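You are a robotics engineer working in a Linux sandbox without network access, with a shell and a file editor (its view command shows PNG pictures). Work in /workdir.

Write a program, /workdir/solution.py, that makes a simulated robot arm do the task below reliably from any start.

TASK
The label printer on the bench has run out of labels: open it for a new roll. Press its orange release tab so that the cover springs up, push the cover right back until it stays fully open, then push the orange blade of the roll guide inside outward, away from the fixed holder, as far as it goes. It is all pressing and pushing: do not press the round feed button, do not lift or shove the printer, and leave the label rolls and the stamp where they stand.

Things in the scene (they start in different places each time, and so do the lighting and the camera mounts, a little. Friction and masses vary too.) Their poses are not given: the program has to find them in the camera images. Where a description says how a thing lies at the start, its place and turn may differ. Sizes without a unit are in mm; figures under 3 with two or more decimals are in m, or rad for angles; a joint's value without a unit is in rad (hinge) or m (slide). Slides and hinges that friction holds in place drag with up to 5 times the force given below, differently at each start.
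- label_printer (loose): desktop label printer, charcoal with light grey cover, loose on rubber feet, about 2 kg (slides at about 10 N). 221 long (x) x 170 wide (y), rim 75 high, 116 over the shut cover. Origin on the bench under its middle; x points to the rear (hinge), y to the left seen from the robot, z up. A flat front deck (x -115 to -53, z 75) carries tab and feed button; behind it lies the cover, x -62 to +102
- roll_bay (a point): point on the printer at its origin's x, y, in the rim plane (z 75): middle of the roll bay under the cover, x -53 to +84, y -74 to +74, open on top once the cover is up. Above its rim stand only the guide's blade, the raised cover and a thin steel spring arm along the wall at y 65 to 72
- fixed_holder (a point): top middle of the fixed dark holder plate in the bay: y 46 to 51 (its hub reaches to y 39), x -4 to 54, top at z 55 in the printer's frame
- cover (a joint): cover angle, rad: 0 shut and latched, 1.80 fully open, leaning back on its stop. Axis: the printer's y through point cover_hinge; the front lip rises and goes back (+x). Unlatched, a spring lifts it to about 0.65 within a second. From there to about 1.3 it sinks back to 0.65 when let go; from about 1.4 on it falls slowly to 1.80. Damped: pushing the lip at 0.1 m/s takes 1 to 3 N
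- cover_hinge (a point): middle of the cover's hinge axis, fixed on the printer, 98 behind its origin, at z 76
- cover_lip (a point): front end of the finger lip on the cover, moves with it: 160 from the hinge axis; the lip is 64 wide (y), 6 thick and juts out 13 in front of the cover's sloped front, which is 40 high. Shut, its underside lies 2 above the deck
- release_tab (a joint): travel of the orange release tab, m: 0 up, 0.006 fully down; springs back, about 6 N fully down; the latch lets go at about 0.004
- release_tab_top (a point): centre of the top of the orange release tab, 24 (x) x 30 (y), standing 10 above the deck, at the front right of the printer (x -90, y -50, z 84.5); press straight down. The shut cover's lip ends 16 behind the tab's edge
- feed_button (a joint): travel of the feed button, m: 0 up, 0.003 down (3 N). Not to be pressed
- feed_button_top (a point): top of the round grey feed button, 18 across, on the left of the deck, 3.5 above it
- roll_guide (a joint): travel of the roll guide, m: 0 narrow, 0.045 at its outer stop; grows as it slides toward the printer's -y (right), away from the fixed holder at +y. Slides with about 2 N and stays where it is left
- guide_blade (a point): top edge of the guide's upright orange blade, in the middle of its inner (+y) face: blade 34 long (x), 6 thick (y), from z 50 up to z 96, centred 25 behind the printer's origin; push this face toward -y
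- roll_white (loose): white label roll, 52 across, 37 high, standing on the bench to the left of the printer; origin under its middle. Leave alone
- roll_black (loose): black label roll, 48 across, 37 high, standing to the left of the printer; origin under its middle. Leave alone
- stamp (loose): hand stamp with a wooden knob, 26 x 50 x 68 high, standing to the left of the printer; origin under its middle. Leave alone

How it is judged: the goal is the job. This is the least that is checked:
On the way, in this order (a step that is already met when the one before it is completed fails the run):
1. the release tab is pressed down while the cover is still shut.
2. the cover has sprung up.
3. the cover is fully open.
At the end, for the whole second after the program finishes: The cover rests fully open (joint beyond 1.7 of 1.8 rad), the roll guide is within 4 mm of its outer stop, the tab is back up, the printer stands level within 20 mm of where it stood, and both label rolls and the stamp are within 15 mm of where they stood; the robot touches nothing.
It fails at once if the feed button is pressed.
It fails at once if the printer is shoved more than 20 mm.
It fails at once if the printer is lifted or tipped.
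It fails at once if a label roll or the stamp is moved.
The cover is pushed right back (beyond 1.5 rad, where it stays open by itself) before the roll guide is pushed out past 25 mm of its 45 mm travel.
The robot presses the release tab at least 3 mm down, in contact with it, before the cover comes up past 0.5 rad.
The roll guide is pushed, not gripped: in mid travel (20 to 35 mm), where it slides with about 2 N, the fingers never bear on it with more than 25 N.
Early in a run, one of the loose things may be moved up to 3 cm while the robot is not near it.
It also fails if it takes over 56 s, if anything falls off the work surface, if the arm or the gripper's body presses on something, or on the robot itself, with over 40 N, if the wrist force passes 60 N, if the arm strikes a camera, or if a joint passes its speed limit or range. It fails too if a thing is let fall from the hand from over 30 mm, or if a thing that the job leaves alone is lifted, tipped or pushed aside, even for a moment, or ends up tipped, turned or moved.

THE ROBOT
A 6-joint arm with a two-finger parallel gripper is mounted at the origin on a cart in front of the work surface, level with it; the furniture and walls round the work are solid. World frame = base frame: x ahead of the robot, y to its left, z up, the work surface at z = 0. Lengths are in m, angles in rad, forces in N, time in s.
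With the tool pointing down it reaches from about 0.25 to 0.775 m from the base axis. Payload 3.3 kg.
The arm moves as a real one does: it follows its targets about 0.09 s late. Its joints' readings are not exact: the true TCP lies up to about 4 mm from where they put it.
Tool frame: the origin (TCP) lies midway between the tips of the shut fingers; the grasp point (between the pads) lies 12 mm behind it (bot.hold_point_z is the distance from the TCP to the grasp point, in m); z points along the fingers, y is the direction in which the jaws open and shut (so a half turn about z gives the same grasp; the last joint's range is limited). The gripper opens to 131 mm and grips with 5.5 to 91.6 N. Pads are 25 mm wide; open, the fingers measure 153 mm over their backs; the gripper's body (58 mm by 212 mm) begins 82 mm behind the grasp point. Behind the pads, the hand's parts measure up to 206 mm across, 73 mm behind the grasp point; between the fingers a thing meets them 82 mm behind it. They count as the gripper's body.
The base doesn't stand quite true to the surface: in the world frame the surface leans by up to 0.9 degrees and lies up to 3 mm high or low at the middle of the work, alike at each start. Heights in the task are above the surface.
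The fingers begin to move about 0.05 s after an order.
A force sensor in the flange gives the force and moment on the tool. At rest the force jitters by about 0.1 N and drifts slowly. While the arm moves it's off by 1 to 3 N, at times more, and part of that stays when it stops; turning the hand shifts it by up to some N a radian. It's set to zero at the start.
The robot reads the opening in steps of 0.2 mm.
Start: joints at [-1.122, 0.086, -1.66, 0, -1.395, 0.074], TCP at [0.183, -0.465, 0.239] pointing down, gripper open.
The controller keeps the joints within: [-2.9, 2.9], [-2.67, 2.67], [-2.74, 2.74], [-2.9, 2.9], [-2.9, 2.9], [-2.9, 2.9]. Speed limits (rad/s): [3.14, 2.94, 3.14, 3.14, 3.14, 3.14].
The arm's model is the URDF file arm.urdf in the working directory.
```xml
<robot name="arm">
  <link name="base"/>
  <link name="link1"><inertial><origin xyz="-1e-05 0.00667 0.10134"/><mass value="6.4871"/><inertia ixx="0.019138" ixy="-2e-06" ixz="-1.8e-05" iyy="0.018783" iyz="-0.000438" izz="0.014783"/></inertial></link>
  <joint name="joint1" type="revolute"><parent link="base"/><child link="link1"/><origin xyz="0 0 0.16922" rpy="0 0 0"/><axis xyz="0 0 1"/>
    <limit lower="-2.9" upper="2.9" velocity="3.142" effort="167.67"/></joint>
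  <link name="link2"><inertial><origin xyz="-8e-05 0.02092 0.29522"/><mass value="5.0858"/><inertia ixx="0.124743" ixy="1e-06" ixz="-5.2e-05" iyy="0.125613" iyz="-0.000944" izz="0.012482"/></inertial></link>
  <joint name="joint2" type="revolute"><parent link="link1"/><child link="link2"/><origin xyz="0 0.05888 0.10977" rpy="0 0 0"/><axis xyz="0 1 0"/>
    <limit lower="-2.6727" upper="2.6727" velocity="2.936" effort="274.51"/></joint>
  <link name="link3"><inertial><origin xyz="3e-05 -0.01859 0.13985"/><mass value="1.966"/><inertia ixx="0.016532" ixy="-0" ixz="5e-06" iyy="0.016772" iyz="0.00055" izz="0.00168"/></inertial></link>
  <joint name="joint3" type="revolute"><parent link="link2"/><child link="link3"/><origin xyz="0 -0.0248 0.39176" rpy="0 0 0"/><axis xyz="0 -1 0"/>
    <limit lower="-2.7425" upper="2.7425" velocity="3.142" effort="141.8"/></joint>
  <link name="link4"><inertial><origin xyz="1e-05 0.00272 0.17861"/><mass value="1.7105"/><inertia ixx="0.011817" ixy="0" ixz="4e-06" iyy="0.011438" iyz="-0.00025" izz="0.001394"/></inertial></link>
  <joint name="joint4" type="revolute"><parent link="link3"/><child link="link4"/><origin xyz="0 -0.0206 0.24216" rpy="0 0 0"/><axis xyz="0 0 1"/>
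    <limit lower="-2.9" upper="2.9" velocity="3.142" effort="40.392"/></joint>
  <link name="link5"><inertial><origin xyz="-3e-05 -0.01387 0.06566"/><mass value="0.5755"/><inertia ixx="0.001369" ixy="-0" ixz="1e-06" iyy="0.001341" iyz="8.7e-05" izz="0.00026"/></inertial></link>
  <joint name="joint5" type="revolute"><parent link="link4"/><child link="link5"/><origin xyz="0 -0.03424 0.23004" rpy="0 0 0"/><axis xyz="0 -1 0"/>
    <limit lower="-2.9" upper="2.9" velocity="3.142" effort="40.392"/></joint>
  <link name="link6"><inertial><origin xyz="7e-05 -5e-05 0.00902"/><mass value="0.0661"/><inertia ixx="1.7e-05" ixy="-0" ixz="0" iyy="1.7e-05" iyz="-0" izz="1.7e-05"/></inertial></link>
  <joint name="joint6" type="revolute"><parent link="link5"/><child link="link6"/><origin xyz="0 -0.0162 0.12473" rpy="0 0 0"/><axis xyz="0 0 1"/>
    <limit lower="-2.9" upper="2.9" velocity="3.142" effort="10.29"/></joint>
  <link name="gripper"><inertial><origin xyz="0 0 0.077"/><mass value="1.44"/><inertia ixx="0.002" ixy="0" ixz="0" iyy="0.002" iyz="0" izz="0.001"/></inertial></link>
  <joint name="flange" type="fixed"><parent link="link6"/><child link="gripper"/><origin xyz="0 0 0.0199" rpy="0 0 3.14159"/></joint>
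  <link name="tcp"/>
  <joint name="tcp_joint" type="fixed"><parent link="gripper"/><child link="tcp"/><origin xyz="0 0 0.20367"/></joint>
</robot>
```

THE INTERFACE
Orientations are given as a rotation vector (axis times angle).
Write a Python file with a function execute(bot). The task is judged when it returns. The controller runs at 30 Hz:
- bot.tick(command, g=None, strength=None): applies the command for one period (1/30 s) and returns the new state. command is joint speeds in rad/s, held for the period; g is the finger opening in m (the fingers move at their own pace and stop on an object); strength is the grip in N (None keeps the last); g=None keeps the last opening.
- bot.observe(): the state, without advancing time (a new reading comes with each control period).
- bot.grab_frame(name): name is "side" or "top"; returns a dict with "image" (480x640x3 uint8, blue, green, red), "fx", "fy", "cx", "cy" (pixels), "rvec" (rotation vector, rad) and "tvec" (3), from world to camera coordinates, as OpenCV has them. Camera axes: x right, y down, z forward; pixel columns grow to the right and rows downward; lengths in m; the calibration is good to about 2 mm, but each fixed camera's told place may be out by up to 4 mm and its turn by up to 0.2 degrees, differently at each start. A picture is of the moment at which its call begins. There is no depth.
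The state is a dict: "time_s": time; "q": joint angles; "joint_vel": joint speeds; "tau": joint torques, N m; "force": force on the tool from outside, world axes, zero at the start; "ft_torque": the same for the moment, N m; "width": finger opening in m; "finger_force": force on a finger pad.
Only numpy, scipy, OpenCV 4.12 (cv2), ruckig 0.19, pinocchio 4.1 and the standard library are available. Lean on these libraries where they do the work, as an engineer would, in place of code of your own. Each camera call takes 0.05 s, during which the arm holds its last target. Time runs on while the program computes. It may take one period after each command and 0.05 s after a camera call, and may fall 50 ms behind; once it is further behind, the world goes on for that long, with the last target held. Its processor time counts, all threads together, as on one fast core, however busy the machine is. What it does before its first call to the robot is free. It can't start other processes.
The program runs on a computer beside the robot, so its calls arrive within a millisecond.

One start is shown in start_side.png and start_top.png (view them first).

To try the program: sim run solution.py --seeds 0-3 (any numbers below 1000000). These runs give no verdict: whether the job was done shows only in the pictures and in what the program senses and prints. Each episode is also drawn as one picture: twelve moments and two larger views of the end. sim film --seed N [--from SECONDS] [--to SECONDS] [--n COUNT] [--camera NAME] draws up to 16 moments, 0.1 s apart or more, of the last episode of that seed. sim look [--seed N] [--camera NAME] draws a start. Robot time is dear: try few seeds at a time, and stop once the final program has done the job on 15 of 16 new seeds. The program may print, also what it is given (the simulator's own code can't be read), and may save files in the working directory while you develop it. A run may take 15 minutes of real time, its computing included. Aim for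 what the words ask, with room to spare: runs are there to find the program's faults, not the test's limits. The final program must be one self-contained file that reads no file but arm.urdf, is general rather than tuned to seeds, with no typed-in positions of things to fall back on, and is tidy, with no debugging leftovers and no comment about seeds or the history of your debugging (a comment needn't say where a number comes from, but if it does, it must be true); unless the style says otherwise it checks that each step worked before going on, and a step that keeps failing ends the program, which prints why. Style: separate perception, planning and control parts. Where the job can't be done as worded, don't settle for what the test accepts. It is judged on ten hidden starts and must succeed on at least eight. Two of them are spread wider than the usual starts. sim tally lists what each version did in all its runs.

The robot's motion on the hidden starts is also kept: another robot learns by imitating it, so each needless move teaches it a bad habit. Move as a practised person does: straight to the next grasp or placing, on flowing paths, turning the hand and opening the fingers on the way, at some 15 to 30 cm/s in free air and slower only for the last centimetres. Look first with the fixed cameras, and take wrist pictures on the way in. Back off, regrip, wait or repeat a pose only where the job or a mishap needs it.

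View /workdir/start_side.png

View /workdir/start_top.png

```bash
cd /workdir; ls -la; sim --help; cat arm.urdf | head -50; nproc; python3 -c "import matplotlib; print(matplotlib.__version__)"
```

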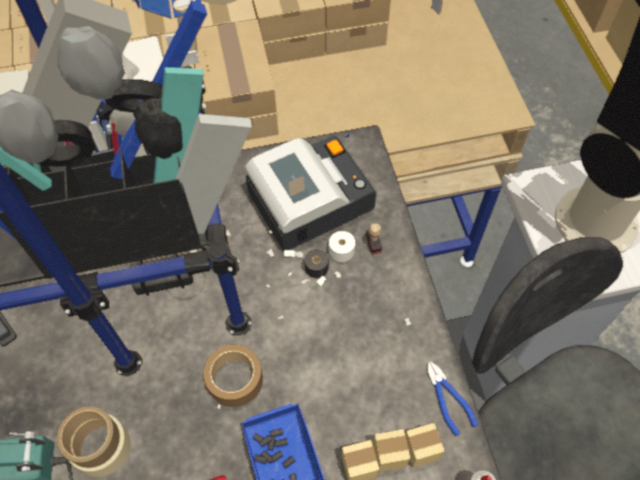

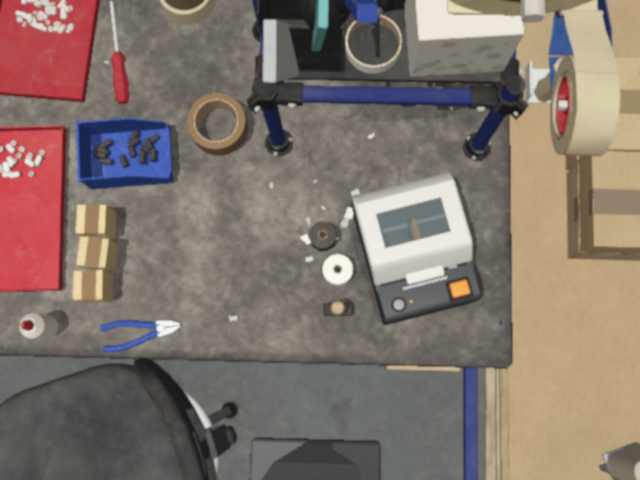

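```text
total 784
drwxr-xr-x  3 agent agent   4096 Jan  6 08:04 .
drwxr-xr-x 23 root  root    4096 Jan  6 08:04 ..
-rw-r--r--  1 agent agent   3051 Jan  1  1970 arm.urdf
drwxr-xr-x  2 agent agent   4096 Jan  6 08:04 pics
-rw-r--r--  1 agent agent 429001 Jan  1  1970 start_side.png
-rw-r--r--  1 agent agent 356290 Jan  1  1970 start_top.png
usage: sim [-h] {run,look,film,tally} ...

positional arguments:
  {run,look,film,tally}

options:
  -h, --help            show this help message and exit
<robot name="arm">
  <link name="base"/>
  <link name="link1"><inertial><origin xyz="-1e-05 0.00667 0.10134"/><mass value="6.4871"/><inertia ixx="0.019138" ixy="-2e-06" ixz="-1.8e-05" iyy="0.018783" iyz="-0.000438" izz="0.014783"/></inertial></link>
  <joint name="joint1" type="revolute"><parent link="base"/><child link="link1"/><origin xyz="0 0 0.16922" rpy="0 0 0"/><axis xyz="0 0 1"/>
    <limit lower="-2.9" upper="2.9" velocity="3.142" effort="167.67"/></joint>
  <link name="link2"><inertial><origin xyz="-8e-05 0.02092 0.29522"/><mass value="5.0858"/><inertia ixx="0.124743" ixy="1e-06" ixz="-5.2e-05" iyy="0.125613" iyz="-0.000944" izz="0.012482"/></inertial></link>
  <joint name="joint2" type="revolute"><parent link="link1"/><child link="link2"/><origin xyz="0 0.05888 0.10977" rpy="0 0 0"/><axis xyz="0 1 0"/>
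    <limit lower="-2.6727" upper="2.6727" velocity="2.936" effort="274.51"/></joint>
  <link name="link3"><inertial><origin xyz="3e-05 -0.01859 0.13985"/><mass value="1.966"/><inertia ixx="0.016532" ixy="-0" ixz="5e-06" iyy="0.016772" iyz="0.00055" izz="0.00168"/></inertial></link>
  <joint name="joint3" type="revolute"><parent link="link2"/><child link="link3"/><origin xyz="0 -0.0248 0.39176" rpy="0 0 0"/><axis xyz="0 -1 0"/>
    <limit lower="-2.7425" upper="2.7425" velocity="3.142" effort="141.8"/></joint>
  <link name="link4"><inertial><origin xyz="1e-05 0.00272 0.17861"/><mass value="1.7105"/><inertia ixx="0.011817" ixy="0" ixz="4e-06" iyy="0.011438" iyz="-0.00025" izz="0.001394"/></inertial></link>
  <joint name="joint4" type="revolute"><parent link="link3"/><child link="link4"/><origin xyz="0 -0.0206 0.24216" rpy="0 0 0"/><axis xyz="0 0 1"/>
    <limit lower="-2.9" upper="2.9" velocity="3.142" effort="40.392"/></joint>
  <link name="link5"><inertial><origin xyz="-3e-05 -0.01387 0.06566"/><mass value="0.5755"/><inertia ixx="0.001369" ixy="-0" ixz="1e-06" iyy="0.001341" iyz="8.7e-05" izz="0.00026"/></inertial></link>
  <joint name="joint5" type="revolute"><parent link="link4"/><child link="link5"/><origin xyz="0 -0.03424 0.23004" rpy="0 0 0"/><axis xyz="0 -1 0"/>
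    <limit lower="-2.9" upper="2.9" velocity="3.142" effort="40.392"/></joint>
  <link name="link6"><inertial><origin xyz="7e-05 -5e-05 0.00902"/><mass value="0.0661"/><inertia ixx="1.7e-05" ixy="-0" ixz="0" iyy="1.7e-05" iyz="-0" izz="1.7e-05"/></inertial></link>
  <joint name="joint6" type="revolute"><parent link="link5"/><child link="link6"/><origin xyz="0 -0.0162 0.12473" rpy="0 0 0"/><axis xyz="0 0 1"/>
    <limit lower="-2.9" upper="2.9" velocity="3.142" effort="10.29"/></joint>
  <link name="gripper"><inertial><origin xyz="0 0 0.077"/><mass value="1.44"/><inertia ixx="0.002" ixy="0" ixz="0" iyy="0.002" iyz="0" izz="0.001"/></inertial></link>
  <joint name="flange" type="fixed"><parent link="link6"/><child link="gripper"/><origin xyz="0 0 0.0199" rpy="0 0 3.14159"/></joint>
  <link name="tcp"/>
  <joint name="tcp_joint" type="fixed"><parent link="gripper"/><child link="tcp"/><origin xyz="0 0 0.20367"/></joint>
</robot>4
Traceback (most recent call last):
  File "<string>", line 1, in <module>
    import matplotlib; print(matplotlib.__version__)
    ^^^^^^^^^^^^^^^^^
ModuleNotFoundError: No module named 'matplotlib'
```

```bash
cd /workdir; sim run --help; sim look --help; sim film --help; ls pics; for s in 1 2 3; do sim look --seed $s; done; ls pics
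```

```text
usage: sim run [-h] [--seeds SEEDS] [--film] program

positional arguments:
  program

options:
  -h, --help     show this help message and exit
  --seeds SEEDS
  --film
usage: sim look [-h] [--seed SEED] [--camera CAMERA]

options:
  -h, --help       show this help message and exit
  --seed SEED
  --camera CAMERA
usage: sim film [-h] [--seed SEED] [--from START] [--to STOP] [--n N]
                [--camera CAMERA]

options:
  -h, --help       show this help message and exit
  --seed SEED
  --from START
  --to STOP
  --n N
  --camera CAMERA
picture: /workdir/pics/look_1.png
picture: /workdir/pics/look_2.png
picture: /workdir/pics/look_3.png
look_1.png
look_2.png
look_3.png
```

View /workdir/pics/look_1.png

View /workdir/pics/look_2.png

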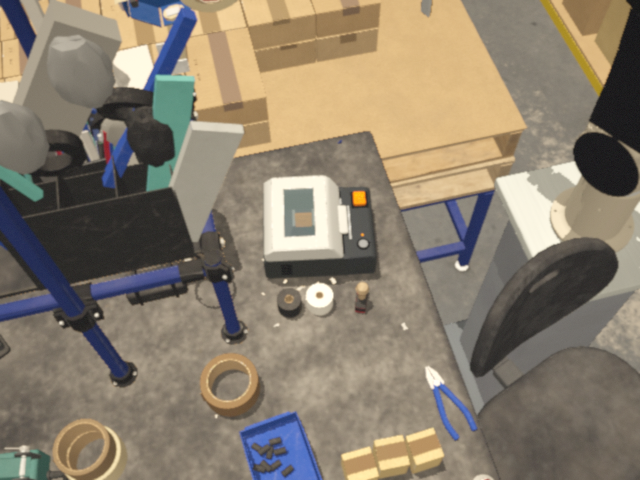

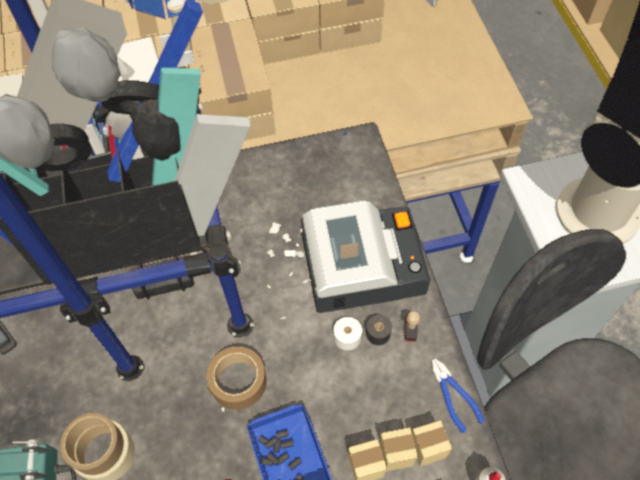

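```bash
cd /workdir; mkdir -p data; cat > grab.py <<'E'
import pickle,glob,numpy as np
def execute(bot):
    f={n:bot.grab_frame(n) for n in("top","side")}
    k=len(glob.glob("data/s*.pkl"))
    pickle.dump(f,open(f"data/s{k}.pkl","wb"))
    print(k,{n:{a:np.round(b,3) for a,b in v.items() if a!="image"} for n,v in f.items()})
    if k==0: print(bot.observe(),[a for a in dir(bot) if a[0]!='_'],bot.hold_point_z)
E
time sim run grab.py --seeds 0-7; ls data pics
```

```text
seed 0: ran (1.4 s)
  peaks (forces smoothed over 0.04 s; joint_speed as a share of its limit): {'wrist_N': 0.03, 'joint_speed': 0.0}
  printed:
    3 {'top': {'fx': np.float64(794.596), 'fy': np.float64(794.596), 'cx': np.float64(325.515), 'cy': np.float64(235.622), 'rvec': array([ 2.145, -2.135,  0.184]), 'tvec': array([-0.028,  0.587,  1.301])}, 'side': {'fx': np.float64(689.793), 'fy': np.float64(689.793), 'cx': np.float64(325.208), 'cy': np.float64(237.35), 'rvec': array([ 0.35 ,  2.957, -0.836]), 'tvec': array([ 0.561, -0.025,  1.426])}}
seed 1: ran (1.4 s)
  peaks (forces smoothed over 0.04 s; joint_speed as a share of its limit): {'wrist_N': 0.03, 'joint_speed': 0.0}
  printed:
    2 {'top': {'fx': np.float64(794.596), 'fy': np.float64(794.596), 'cx': np.float64(325.515), 'cy': np.float64(235.622), 'rvec': array([ 2.135, -2.175,  0.164]), 'tvec': array([-0.035,  0.557,  1.312])}, 'side': {'fx': np.float64(689.793), 'fy': np.float64(689.793), 'cx': np.float64(325.208), 'cy': np.float64(237.35), 'rvec': array([ 0.378,  2.95 , -0.829]), 'tvec': array([ 0.56 , -0.035,  1.456])}}
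seed 2: ran (1.4 s)
  peaks (forces smoothed over 0.04 s; joint_speed as a share of its limit): {'wrist_N': 0.03, 'joint_speed': 0.0}
  printed:
    0 {'top': {'fx': np.float64(794.596), 'fy': np.float64(794.596), 'cx': np.float64(325.515), 'cy': np.float64(235.622), 'rvec': array([ 2.108, -2.17 ,  0.171]), 'tvec': array([-0.021,  0.572,  1.329])}, 'side': {'fx': np.float64(689.793), 'fy': np.float64(689.793), 'cx': np.float64(325.208), 'cy': np.float64(237.35), 'rvec': array([ 0.38 ,  2.966, -0.805]), 'tvec': array([ 0.576, -0.062,  1.444])}}
    {'time_s': 0.1, 'q': array([-1.12203928e+00,  8.64491065e-02, -1.66078684e+00,  1.20815296e-04,
           -1.39514696e+00,  7.40670010e-02]), 'joint_vel': array([ 0.00019049,  0.00063725,  0.00017994,  0.00033856, -0.00033535,
           -0.00052238]), 'tau': array([ -0.08722181, -22.52236174,  18.98591397,  -0.90599661,
            -0.04593272,  -0.03134209]), 'force': array([ 0.09360988, -0.08299467, -0.23625443]), 'ft_torque': array([0.00076227, 0.00427844, 0.00291869]), 'finger_force': 0.0, 'width': 0.13123600000000002} ['PlanningError', 'grab_frame', 'hold_point_z', 'observe', 'tick'] 0.0115
seed 3: ran (1.4 s)
  peaks (forces smoothed over 0.04 s; joint_speed as a share of its limit): {'wrist_N': 0.03, 'joint_speed': 0.0}
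  printed:
    1 {'top': {'fx': np.float64(794.596), 'fy': np.float64(794.596), 'cx': np.float64(325.515), 'cy': np.float64(235.622), 'rvec': array([ 2.133, -2.159,  0.159]), 'tvec': array([-0.029,  0.57 ,  1.33 ])}, 'side': {'fx': np.float64(689.793), 'fy': np.float64(689.793), 'cx': np.float64(325.208), 'cy': np.float64(237.35), 'rvec': array([ 0.278,  2.973, -0.793]), 'tvec': array([ 0.571, -0.027,  1.432])}}
seed 4: ran (1.4 s)
  peaks (forces smoothed over 0.04 s; joint_speed as a share of its limit): {'wrist_N': 0.03, 'joint_speed': 0.0}
  printed:
    5 {'top': {'fx': np.float64(794.596), 'fy': np.float64(794.596), 'cx': np.float64(325.515), 'cy': np.float64(235.622), 'rvec': array([ 2.108, -2.173,  0.191]), 'tvec': array([-0.03 ,  0.594,  1.293])}, 'side': {'fx': np.float64(689.793), 'fy': np.float64(689.793), 'cx': np.float64(325.208), 'cy': np.float64(237.35), 'rvec': array([ 0.258,  2.962, -0.834]), 'tvec': array([0.582, 0.014, 1.444])}}
seed 5: ran (1.4 s)
  peaks (forces smoothed over 0.04 s; joint_speed as a share of its limit): {'wrist_N': 0.03, 'joint_speed': 0.0}
  printed:
    6 {'top': {'fx': np.float64(794.596), 'fy': np.float64(794.596), 'cx': np.float64(325.515), 'cy': np.float64(235.622), 'rvec': array([ 2.117, -2.155,  0.192]), 'tvec': array([-0.03 ,  0.579,  1.324])}, 'side': {'fx': np.float64(689.793), 'fy': np.float64(689.793), 'cx': np.float64(325.208), 'cy': np.float64(237.35), 'rvec': array([ 0.439,  2.948, -0.798]), 'tvec': array([ 0.55 , -0.085,  1.447])}}
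seed 6: ran (1.4 s)
  peaks (forces smoothed over 0.04 s; joint_speed as a share of its limit): {'wrist_N': 0.03, 'joint_speed': 0.0}
  printed:
    4 {'top': {'fx': np.float64(794.596), 'fy': np.float64(794.596), 'cx': np.float64(325.515), 'cy': np.float64(235.622), 'rvec': array([ 2.166, -2.117,  0.169]), 'tvec': array([-0.06 ,  0.565,  1.331])}, 'side': {'fx': np.float64(689.793), 'fy': np.float64(689.793), 'cx': np.float64(325.208), 'cy': np.float64(237.35), 'rvec': array([ 0.348,  2.971, -0.783]), 'tvec': array([ 0.56 , -0.057,  1.443])}}
seed 7: ran (1.4 s)
  peaks (forces smoothed over 0.04 s; joint_speed as a share of its limit): {'wrist_N': 0.03, 'joint_speed': 0.0}
  printed:
    7 {'top': {'fx': np.float64(794.596), 'fy': np.float64(794.596), 'cx': np.float64(325.515), 'cy': np.float64(235.622), 'rvec': array([ 2.145, -2.177,  0.192]), 'tvec': array([-0.053,  0.566,  1.304])}, 'side': {'fx': np.float64(689.793), 'fy': np.float64(689.793), 'cx': np.float64(325.208), 'cy': np.float64(237.35), 'rvec': array([ 0.307,  2.959, -0.814]), 'tvec': array([ 0.565, -0.014,  1.411])}}
8 run
data:
s0.pkl
s1.pkl
s2.pkl
s3.pkl
s4.pkl
s5.pkl
s6.pkl
s7.pkl

pics:
look_1.png
look_2.png
look_3.png

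real	0m13.862s
user	0m0.032s
sys	0m0.008s
```

```bash
cd /workdir; cat > v.py <<'E'
import pickle,cv2,numpy as np
rows=[]
def ortho(f,z,x0,x1,y0,y1,res):
    xs=np.arange(x1,x0,-res);ys=np.arange(y1,y0,-res)
    X,Y=np.meshgrid(xs,ys,indexing='ij');P=np.stack([X,Y,X*0+z],-1)
    R=cv2.Rodrigues(f['rvec'])[0];c=P@R.T+f['tvec']
    return cv2.remap(f['image'],(f['fx']*c[...,0]/c[...,2]+f['cx']).astype('f'),(f['fy']*c[...,1]/c[...,2]+f['cy']).astype('f'),cv2.INTER_CUBIC)
if __name__=="__main__":
  ims=[]
  for k in range(8):
    f=pickle.load(open(f"data/s{k}.pkl","rb"))
    if k==0:
        for n in f: print(n,-cv2.Rodrigues(f[n]['rvec'])[0].T@f[n]['tvec'])
    ims.append(ortho(f['top'],.08,.3,.8,-.4,.1,.00125)[:400,:400])
  cv2.imwrite('pics/o.png',np.vstack([np.hstack(ims[:4]),np.hstack(ims[4:])]))
  f=pickle.load(open(f"data/s3.pkl","rb"))
  cv2.imwrite('pics/o2.png',np.hstack([cv2.resize(f['top']['image'][160:340,330:510],None,fx=5,fy=5,interpolation=cv2.INTER_CUBIC),cv2.resize(f['side']['image'][100:280,220:400],None,fx=5,fy=5,interpolation=cv2.INTER_CUBIC)]))
E
python3 v.py
```

View /workdir/pics/o.png

View /workdir/pics/o2.png

```text
top [ 0.35402664 -0.03248822  1.40308239]
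side [0.72579185 0.62014449 1.22900788]
```

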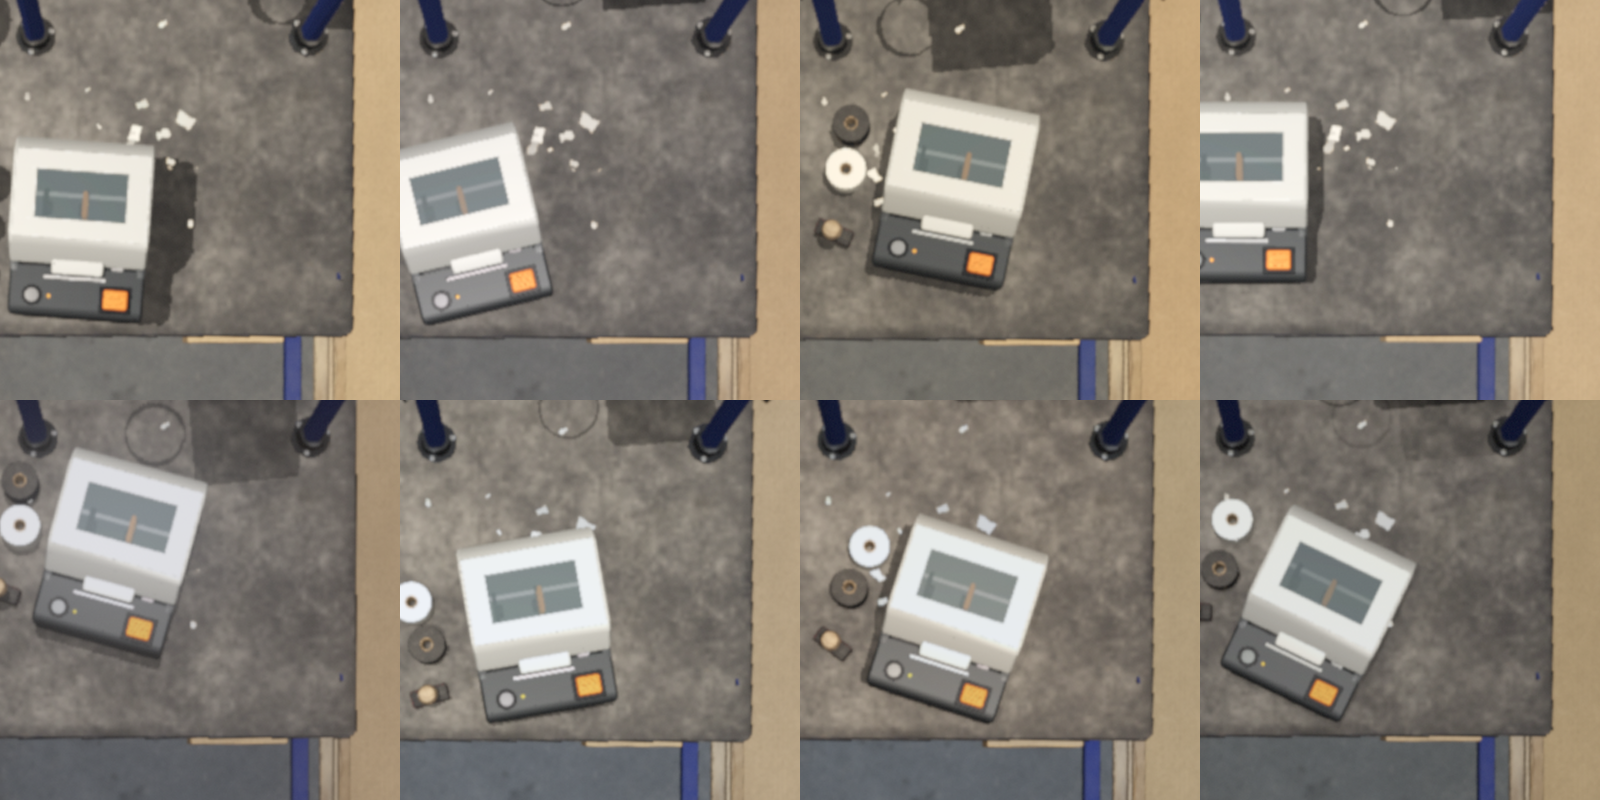

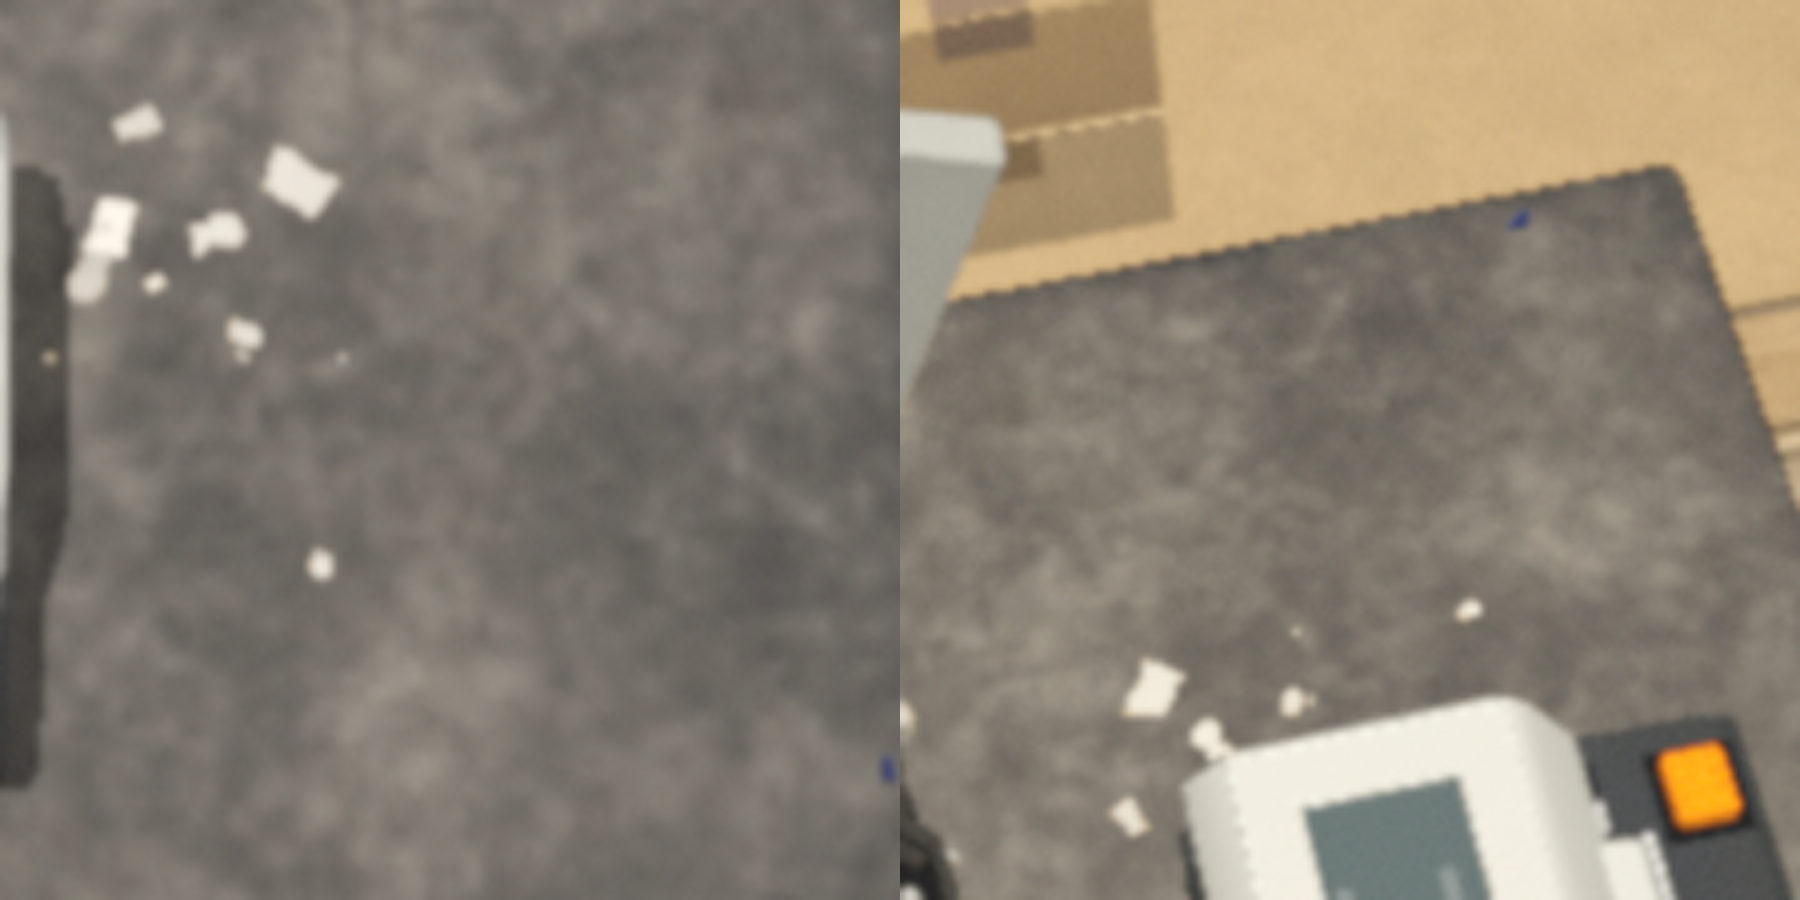

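```bash
cd /workdir; cat > v2.py <<'E'
import pickle,cv2,numpy as np
from scipy import ndimage as ni
def proj(f,P):
    c=P@cv2.Rodrigues(f['rvec'])[0].T+f['tvec']
    return np.stack([f['fx']*c[...,0]/c[...,2]+f['cx'],f['fy']*c[...,1]/c[...,2]+f['cy']],-1)
def ray(f,uv):
    R=cv2.Rodrigues(f['rvec'])[0];return -R.T@f['tvec'],R.T@np.array([(uv[0]-f['cx'])/f['fx'],(uv[1]-f['cy'])/f['fy'],1])
def back(f,uv,z):
    o,d=ray(f,uv);return o+d*(z-o[2])/d[2]
def rect(f,pose,z,res=.0004):
    xs=np.arange(.13,-.13,-res);ys=np.arange(.1,-.1,-res)
    X,Y=np.meshgrid(xs,ys,indexing='ij');c,s=np.cos(pose[2]),np.sin(pose[2])
    uv=proj(f,np.stack([pose[0]+c*X-s*Y,pose[1]+s*X+c*Y,X*0+z],-1)).astype('f')
    im=cv2.remap(f['image'],uv[...,0],uv[...,1],cv2.INTER_CUBIC)
    for x in np.arange(-.12,.13,.02):
        for y in np.arange(-.08,.1,.02): cv2.circle(im,(round((.1-y)/res),round((.13-x)/res)),1,(255,0,0) if abs(x*y)>1e-9 else (0,0,255),-1)
    return im
if __name__=="__main__":
  ims=[]
  for k in range(8):
    F=pickle.load(open(f"data/s{k}.pkl","rb"));T={}
    for n,f in F.items():
        h=cv2.cvtColor(f['image'],cv2.COLOR_BGR2HSV)
        m=cv2.inRange(h,(8,140,150),(24,255,255))
        N,L,st,ce=cv2.connectedComponentsWithStats(m)
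        for i in range(1,N):
            if st[i,4]>60:
                p=back(f,ce[i],.0845);print(k,n,st[i,4],p.round(4),np.median(h[L==i],0),np.median(f['image'][L==i],0))
                if .35<p[0]<.6 and abs(p[1])<.3 and st[i,4]>120:T[n]=p
    f=F['top'];g=cv2.cvtColor(f['image'],cv2.COLOR_BGR2GRAY)
    cs,hi=cv2.findContours((g>175).astype('u1'),cv2.RETR_CCOMP,cv2.CHAIN_APPROX_NONE)
    for c,h in zip(cs,hi[0]):
        if h[3]>=0 and 1500<cv2.contourArea(c)<4000:
            P=np.array([back(f,u,.116)[:2] for u in c[:,0]],'f');r=cv2.minAreaRect(P*1000)
            if np.hypot(*(np.array(r[0])/1000-T['top'][:2]))<.2:
                a=np.radians((r[2]+45)%90-45);R=np.array([[np.cos(a),-np.sin(a)],[np.sin(a),np.cos(a)]]);o=T['top'][:2]-R@[-.09,-.05]
                print('  win',np.round(r[1],1),np.degrees(a),o,R.T@(np.array(r[0])/1000-o))
    if k in(2,5):
        ims.append(np.hstack([rect(F[n],[*o,a],z) for z in(.116,.078) for n in F]))
  cv2.imwrite('pics/o.png',np.vstack(ims))
E
python3 v2.py
```

View /workdir/pics/o.png

```text
0 top 300 [ 0.425  -0.0429  0.0845] [ 16. 169. 251.] [ 84.  171.5 251. ]
0 side 210 [ 0.4307 -0.0326  0.0845] [ 20. 228. 255.] [ 27.  178.5 255. ]
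  win [113.1  61.7] -4.165138244628906 [5.18412722e-01 4.33736155e-04] [ 0.03192976 -0.00017521]
1 top 262 [ 0.4495 -0.0527  0.0845] [ 15. 149. 255.] [103. 180. 255.]
1 side 205 [ 0.4506 -0.0479  0.0845] [ 18. 224. 255.] [ 30. 165. 255.]
  win [ 60.4 112.3] 13.539149284362793 [0.5252655  0.01701866] [0.03226958 0.00043465]
2 top 299 [ 0.4704 -0.1247  0.0845] [ 15. 169. 246.] [ 83. 165. 246.]
2 side 837 [-0.1238 -0.4129  0.0845] [ 23. 193. 171.] [ 42. 142. 171.]
2 side 188 [ 0.474  -0.1274  0.0845] [ 19. 230. 255.] [ 24. 172. 255.]
  win [113.   61.5] -11.4407958984375 [ 0.56856746 -0.09349631] [ 3.19118713e-02 -2.41531499e-05]
3 top 306 [0.4755 0.0022 0.0845] [ 16. 156. 255.] [ 97. 179. 255.]
3 side 698 [-0.1246 -0.4011  0.0845] [ 24. 187. 153.] [ 41. 130. 153.]
3 side 222 [0.4725 0.0109 0.0845] [ 19. 227. 255.] [ 27. 169. 255.]
  win [ 59.1 111.8] 0.32817983627319336 [0.56523312 0.05272338] [ 0.03282787 -0.00106113]
4 top 172 [ 0.5128 -0.0742  0.0845] [ 19. 143. 214.] [ 94.  169.5 214. ]
4 side 196 [ 0.5159 -0.0652  0.0845] [ 20. 221. 248.] [ 32. 178. 248.]
  win [114.2  61.9] -15.339263916015625 [ 0.61278243 -0.04975319] [0.03364202 0.00116662]
5 top 303 [ 0.4443 -0.1354  0.0845] [ 19. 154. 230.] [ 90. 178. 230.]
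5 side 176 [ 0.4515 -0.1332  0.0845] [ 18. 195. 241.] [ 56. 166. 241.]
  win [ 60.4 112.2] 9.806437492370605 [ 0.52445317 -0.07078363] [3.16607851e-02 2.08307932e-06]
6 top 276 [ 0.4304 -0.116   0.0845] [ 19. 153. 224.] [ 88. 173. 224.]
6 side 176 [ 0.433  -0.1144  0.0845] [ 20. 220. 255.] [ 34. 178. 255.]
  win [112.8  61.3] -17.96240997314453 [ 0.53142653 -0.09619411] [ 0.03190673 -0.00016709]
7 top 288 [ 0.4342 -0.0538  0.0845] [ 18. 159. 217.] [ 81. 164. 217.]
7 side 194 [ 0.4344 -0.0499  0.0845] [ 19.  175.5 255. ] [ 78. 192. 255.]
  win [114.   62.1] -25.703765869140625 [ 0.53695425 -0.04774359] [3.22107094e-02 3.81379644e-05]
```

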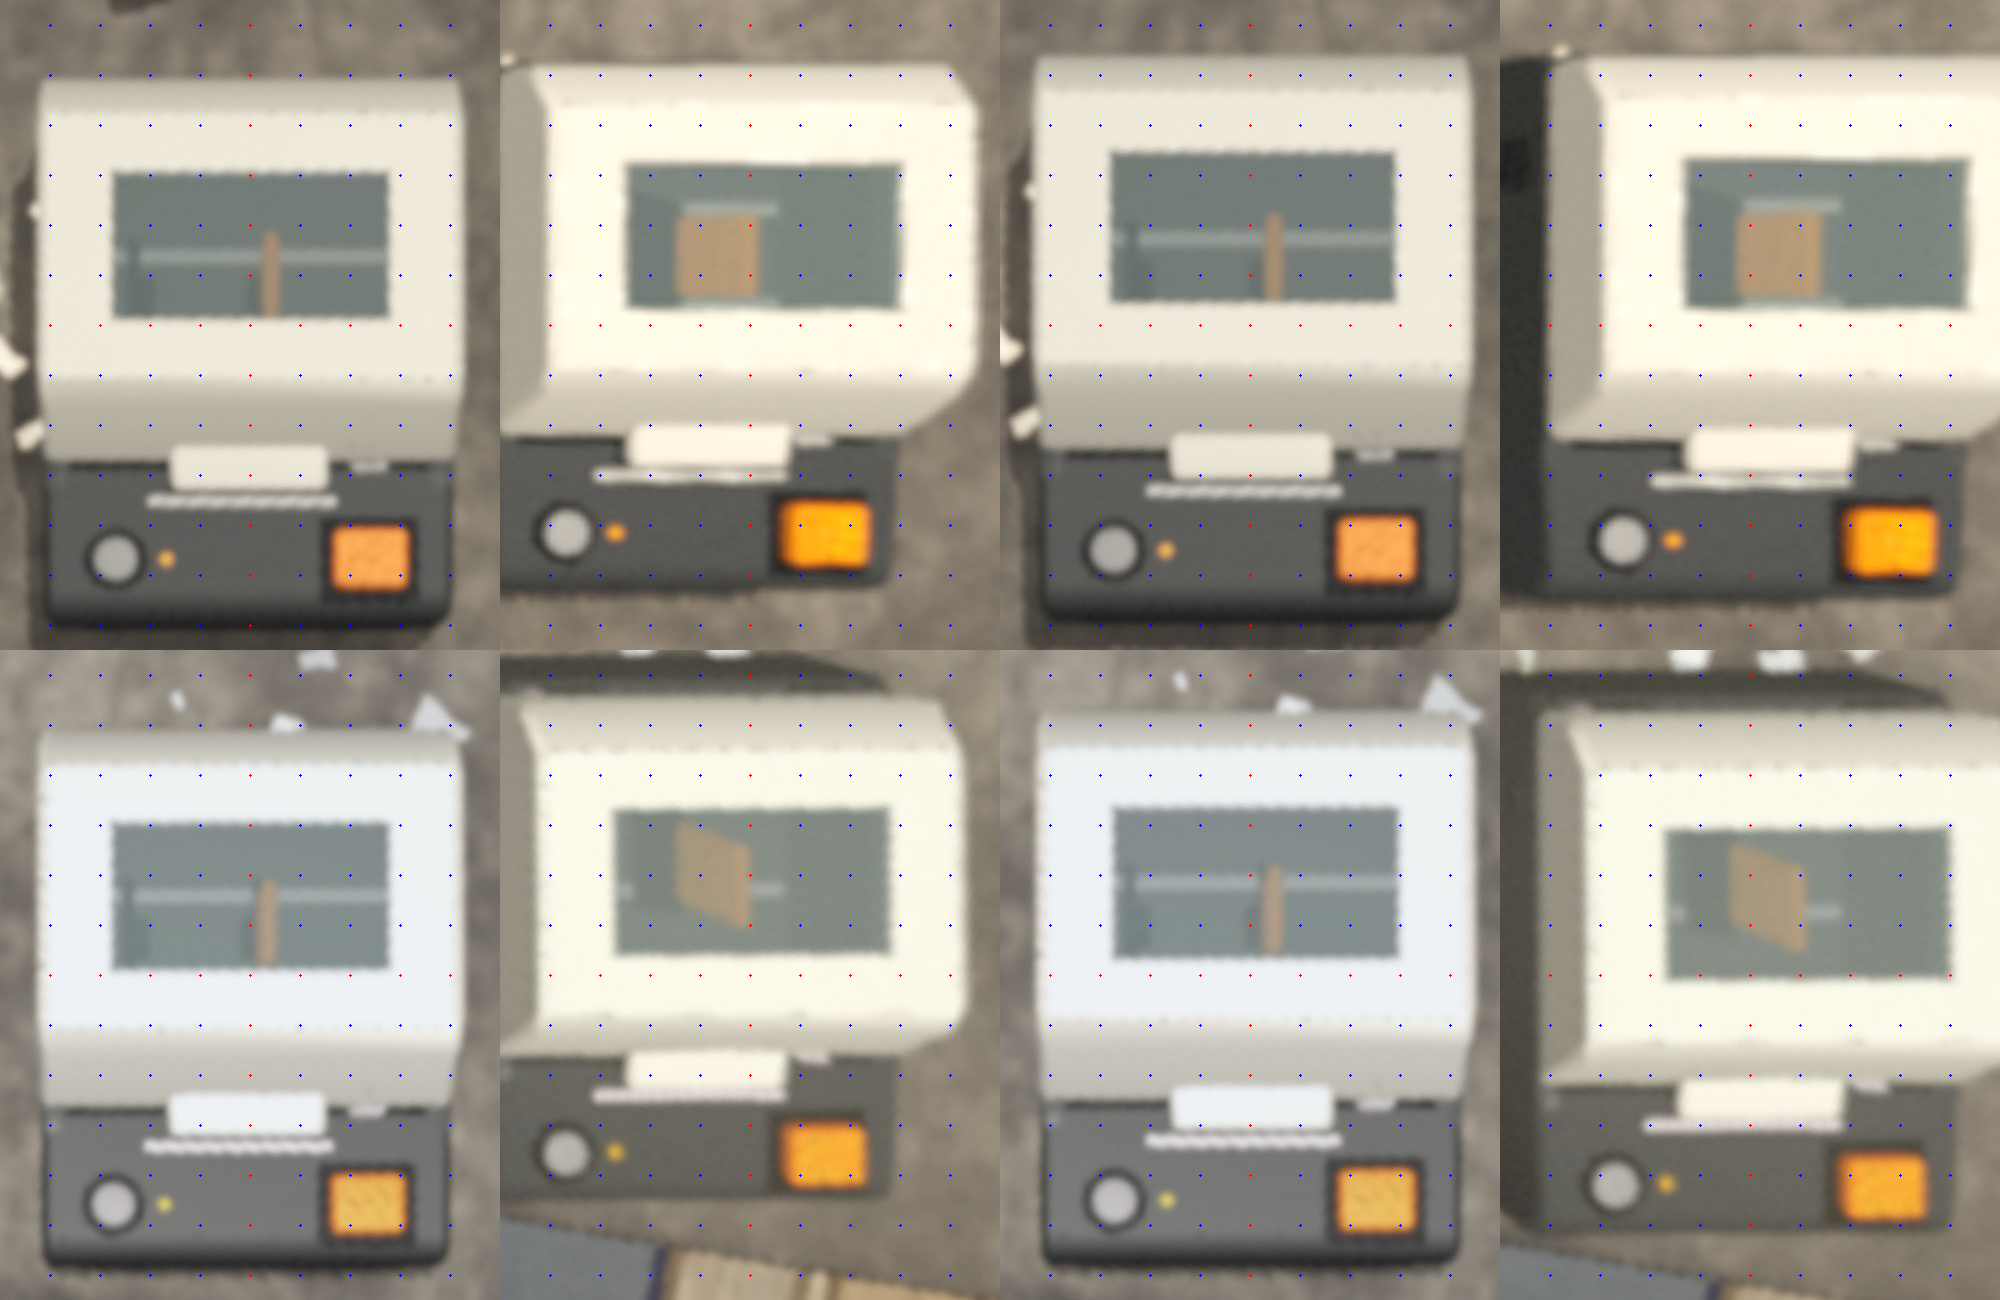

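```bash
cd /workdir; cat > v3.py <<'E'
from v2 import *
F=pickle.load(open("data/s4.pkl","rb"))
ims=[]
for n,f in F.items():
    im=cv2.resize(f['image'],None,fx=1.5,fy=1.5,interpolation=cv2.INTER_CUBIC)
    for u in range(0,640,50):
        for v in range(0,480,50): cv2.circle(im,(int(u*1.5),int(v*1.5)),2,(0,255,0) if u%100 or v%100 else (0,0,255),-1)
    ims.append(im)
cv2.imwrite('pics/o.png',np.hstack(ims))
E
python3 v3.py
```

View /workdir/pics/o.png

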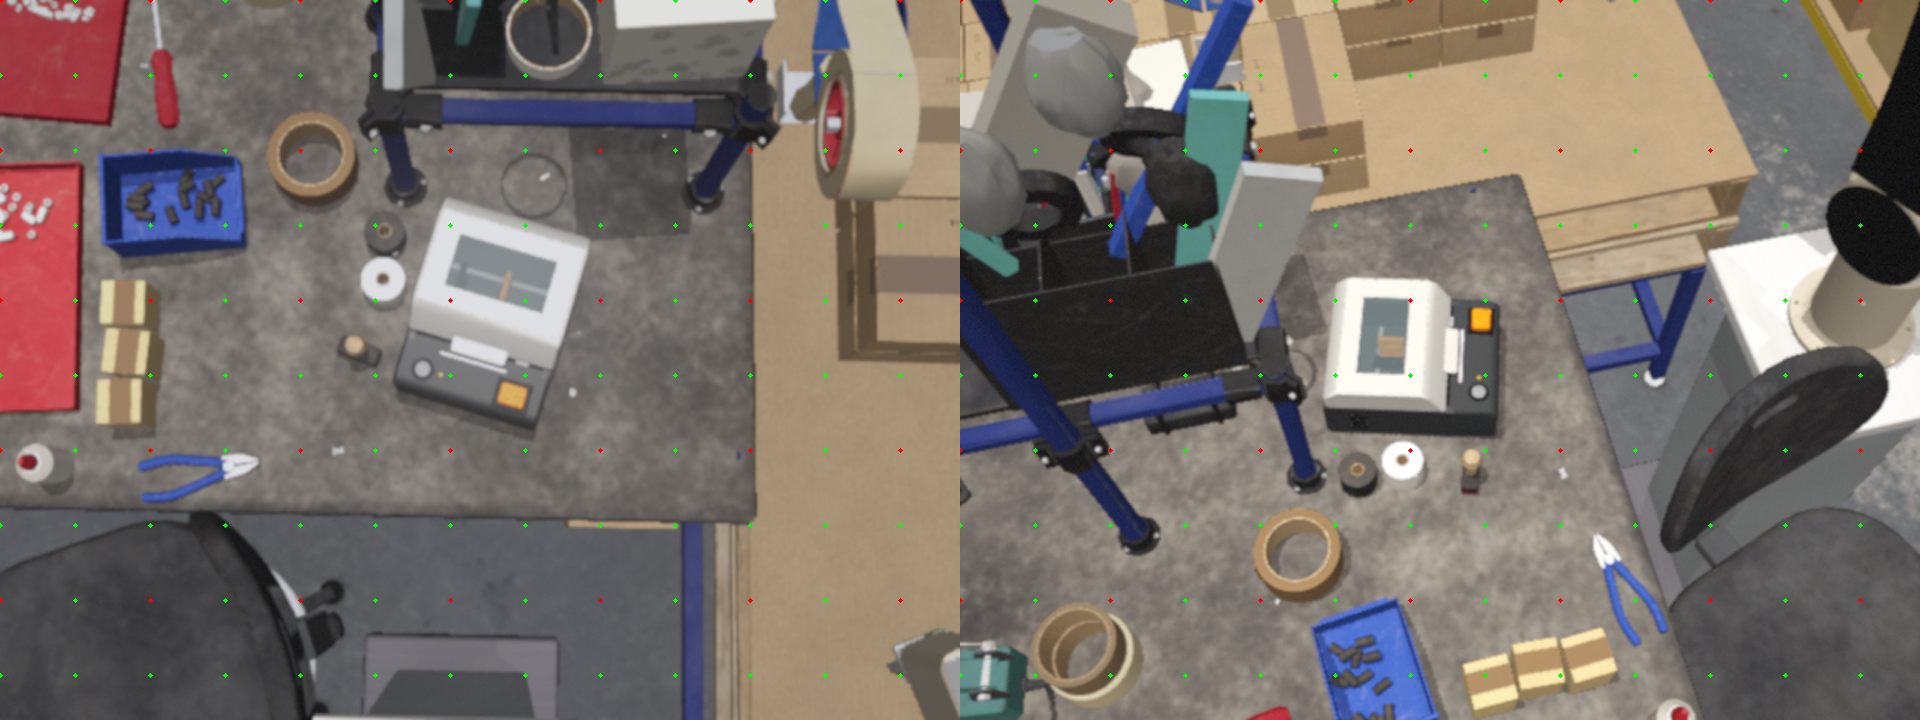

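```bash
cd /workdir; cat > v4.py <<'E'
from v2 import *
F=pickle.load(open("data/s4.pkl","rb"))
def tri(a,b):
    o1,d1=ray(F['top'],np.array(a)/1.5);o2,d2=ray(F['side'],(np.array(b)-[960,0])/1.5)
    t=np.linalg.lstsq(np.c_[d1,-d2],o2-o1,rcond=None)[0];print((o1+t[0]*d1).round(3),(o2+t[1]*d2).round(3))
tri((405,186),(1305,475));tri((388,108),(1278,380));tri((394,87),(1320,172));tri((394,87),(1245,335))
for z in(.2,.25,.3,.4): print(z,back(F['top'],np.array([560,127])/1.5,z),back(F['top'],np.array([770,140])/1.5,z),back(F['top'],np.array([850,200])/1.5,z))
print(back(F['top'],np.array([705,195])/1.5,0))
E
python3 v4.py
```

```text
[ 0.778  0.06  -0.004] [ 0.779  0.06  -0.004]
[0.779 0.06  0.26 ] [0.774 0.062 0.259]
[0.691 0.03  0.542] [0.69  0.03  0.541]
[0.777 0.049 0.322] [0.795 0.042 0.328]
0.2 [ 0.78495897 -0.11635343  0.2       ] [ 0.77605564 -0.33743854  0.2       ] [ 0.71282814 -0.42010185  0.2       ]
0.25 [ 0.76703486 -0.11343325  0.25      ] [ 0.75850161 -0.32532859  0.25      ] [ 0.69790225 -0.40455587  0.25      ]
0.3 [ 0.74911074 -0.11051307  0.3       ] [ 0.74094757 -0.31321865  0.3       ] [ 0.68297637 -0.38900989  0.3       ]
0.4 [ 0.71326251 -0.10467271  0.4       ] [ 0.7058395  -0.28899876  0.4       ] [ 0.65312461 -0.35791793  0.4       ]
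[ 0.77458113 -0.3057382   0.        ]
```

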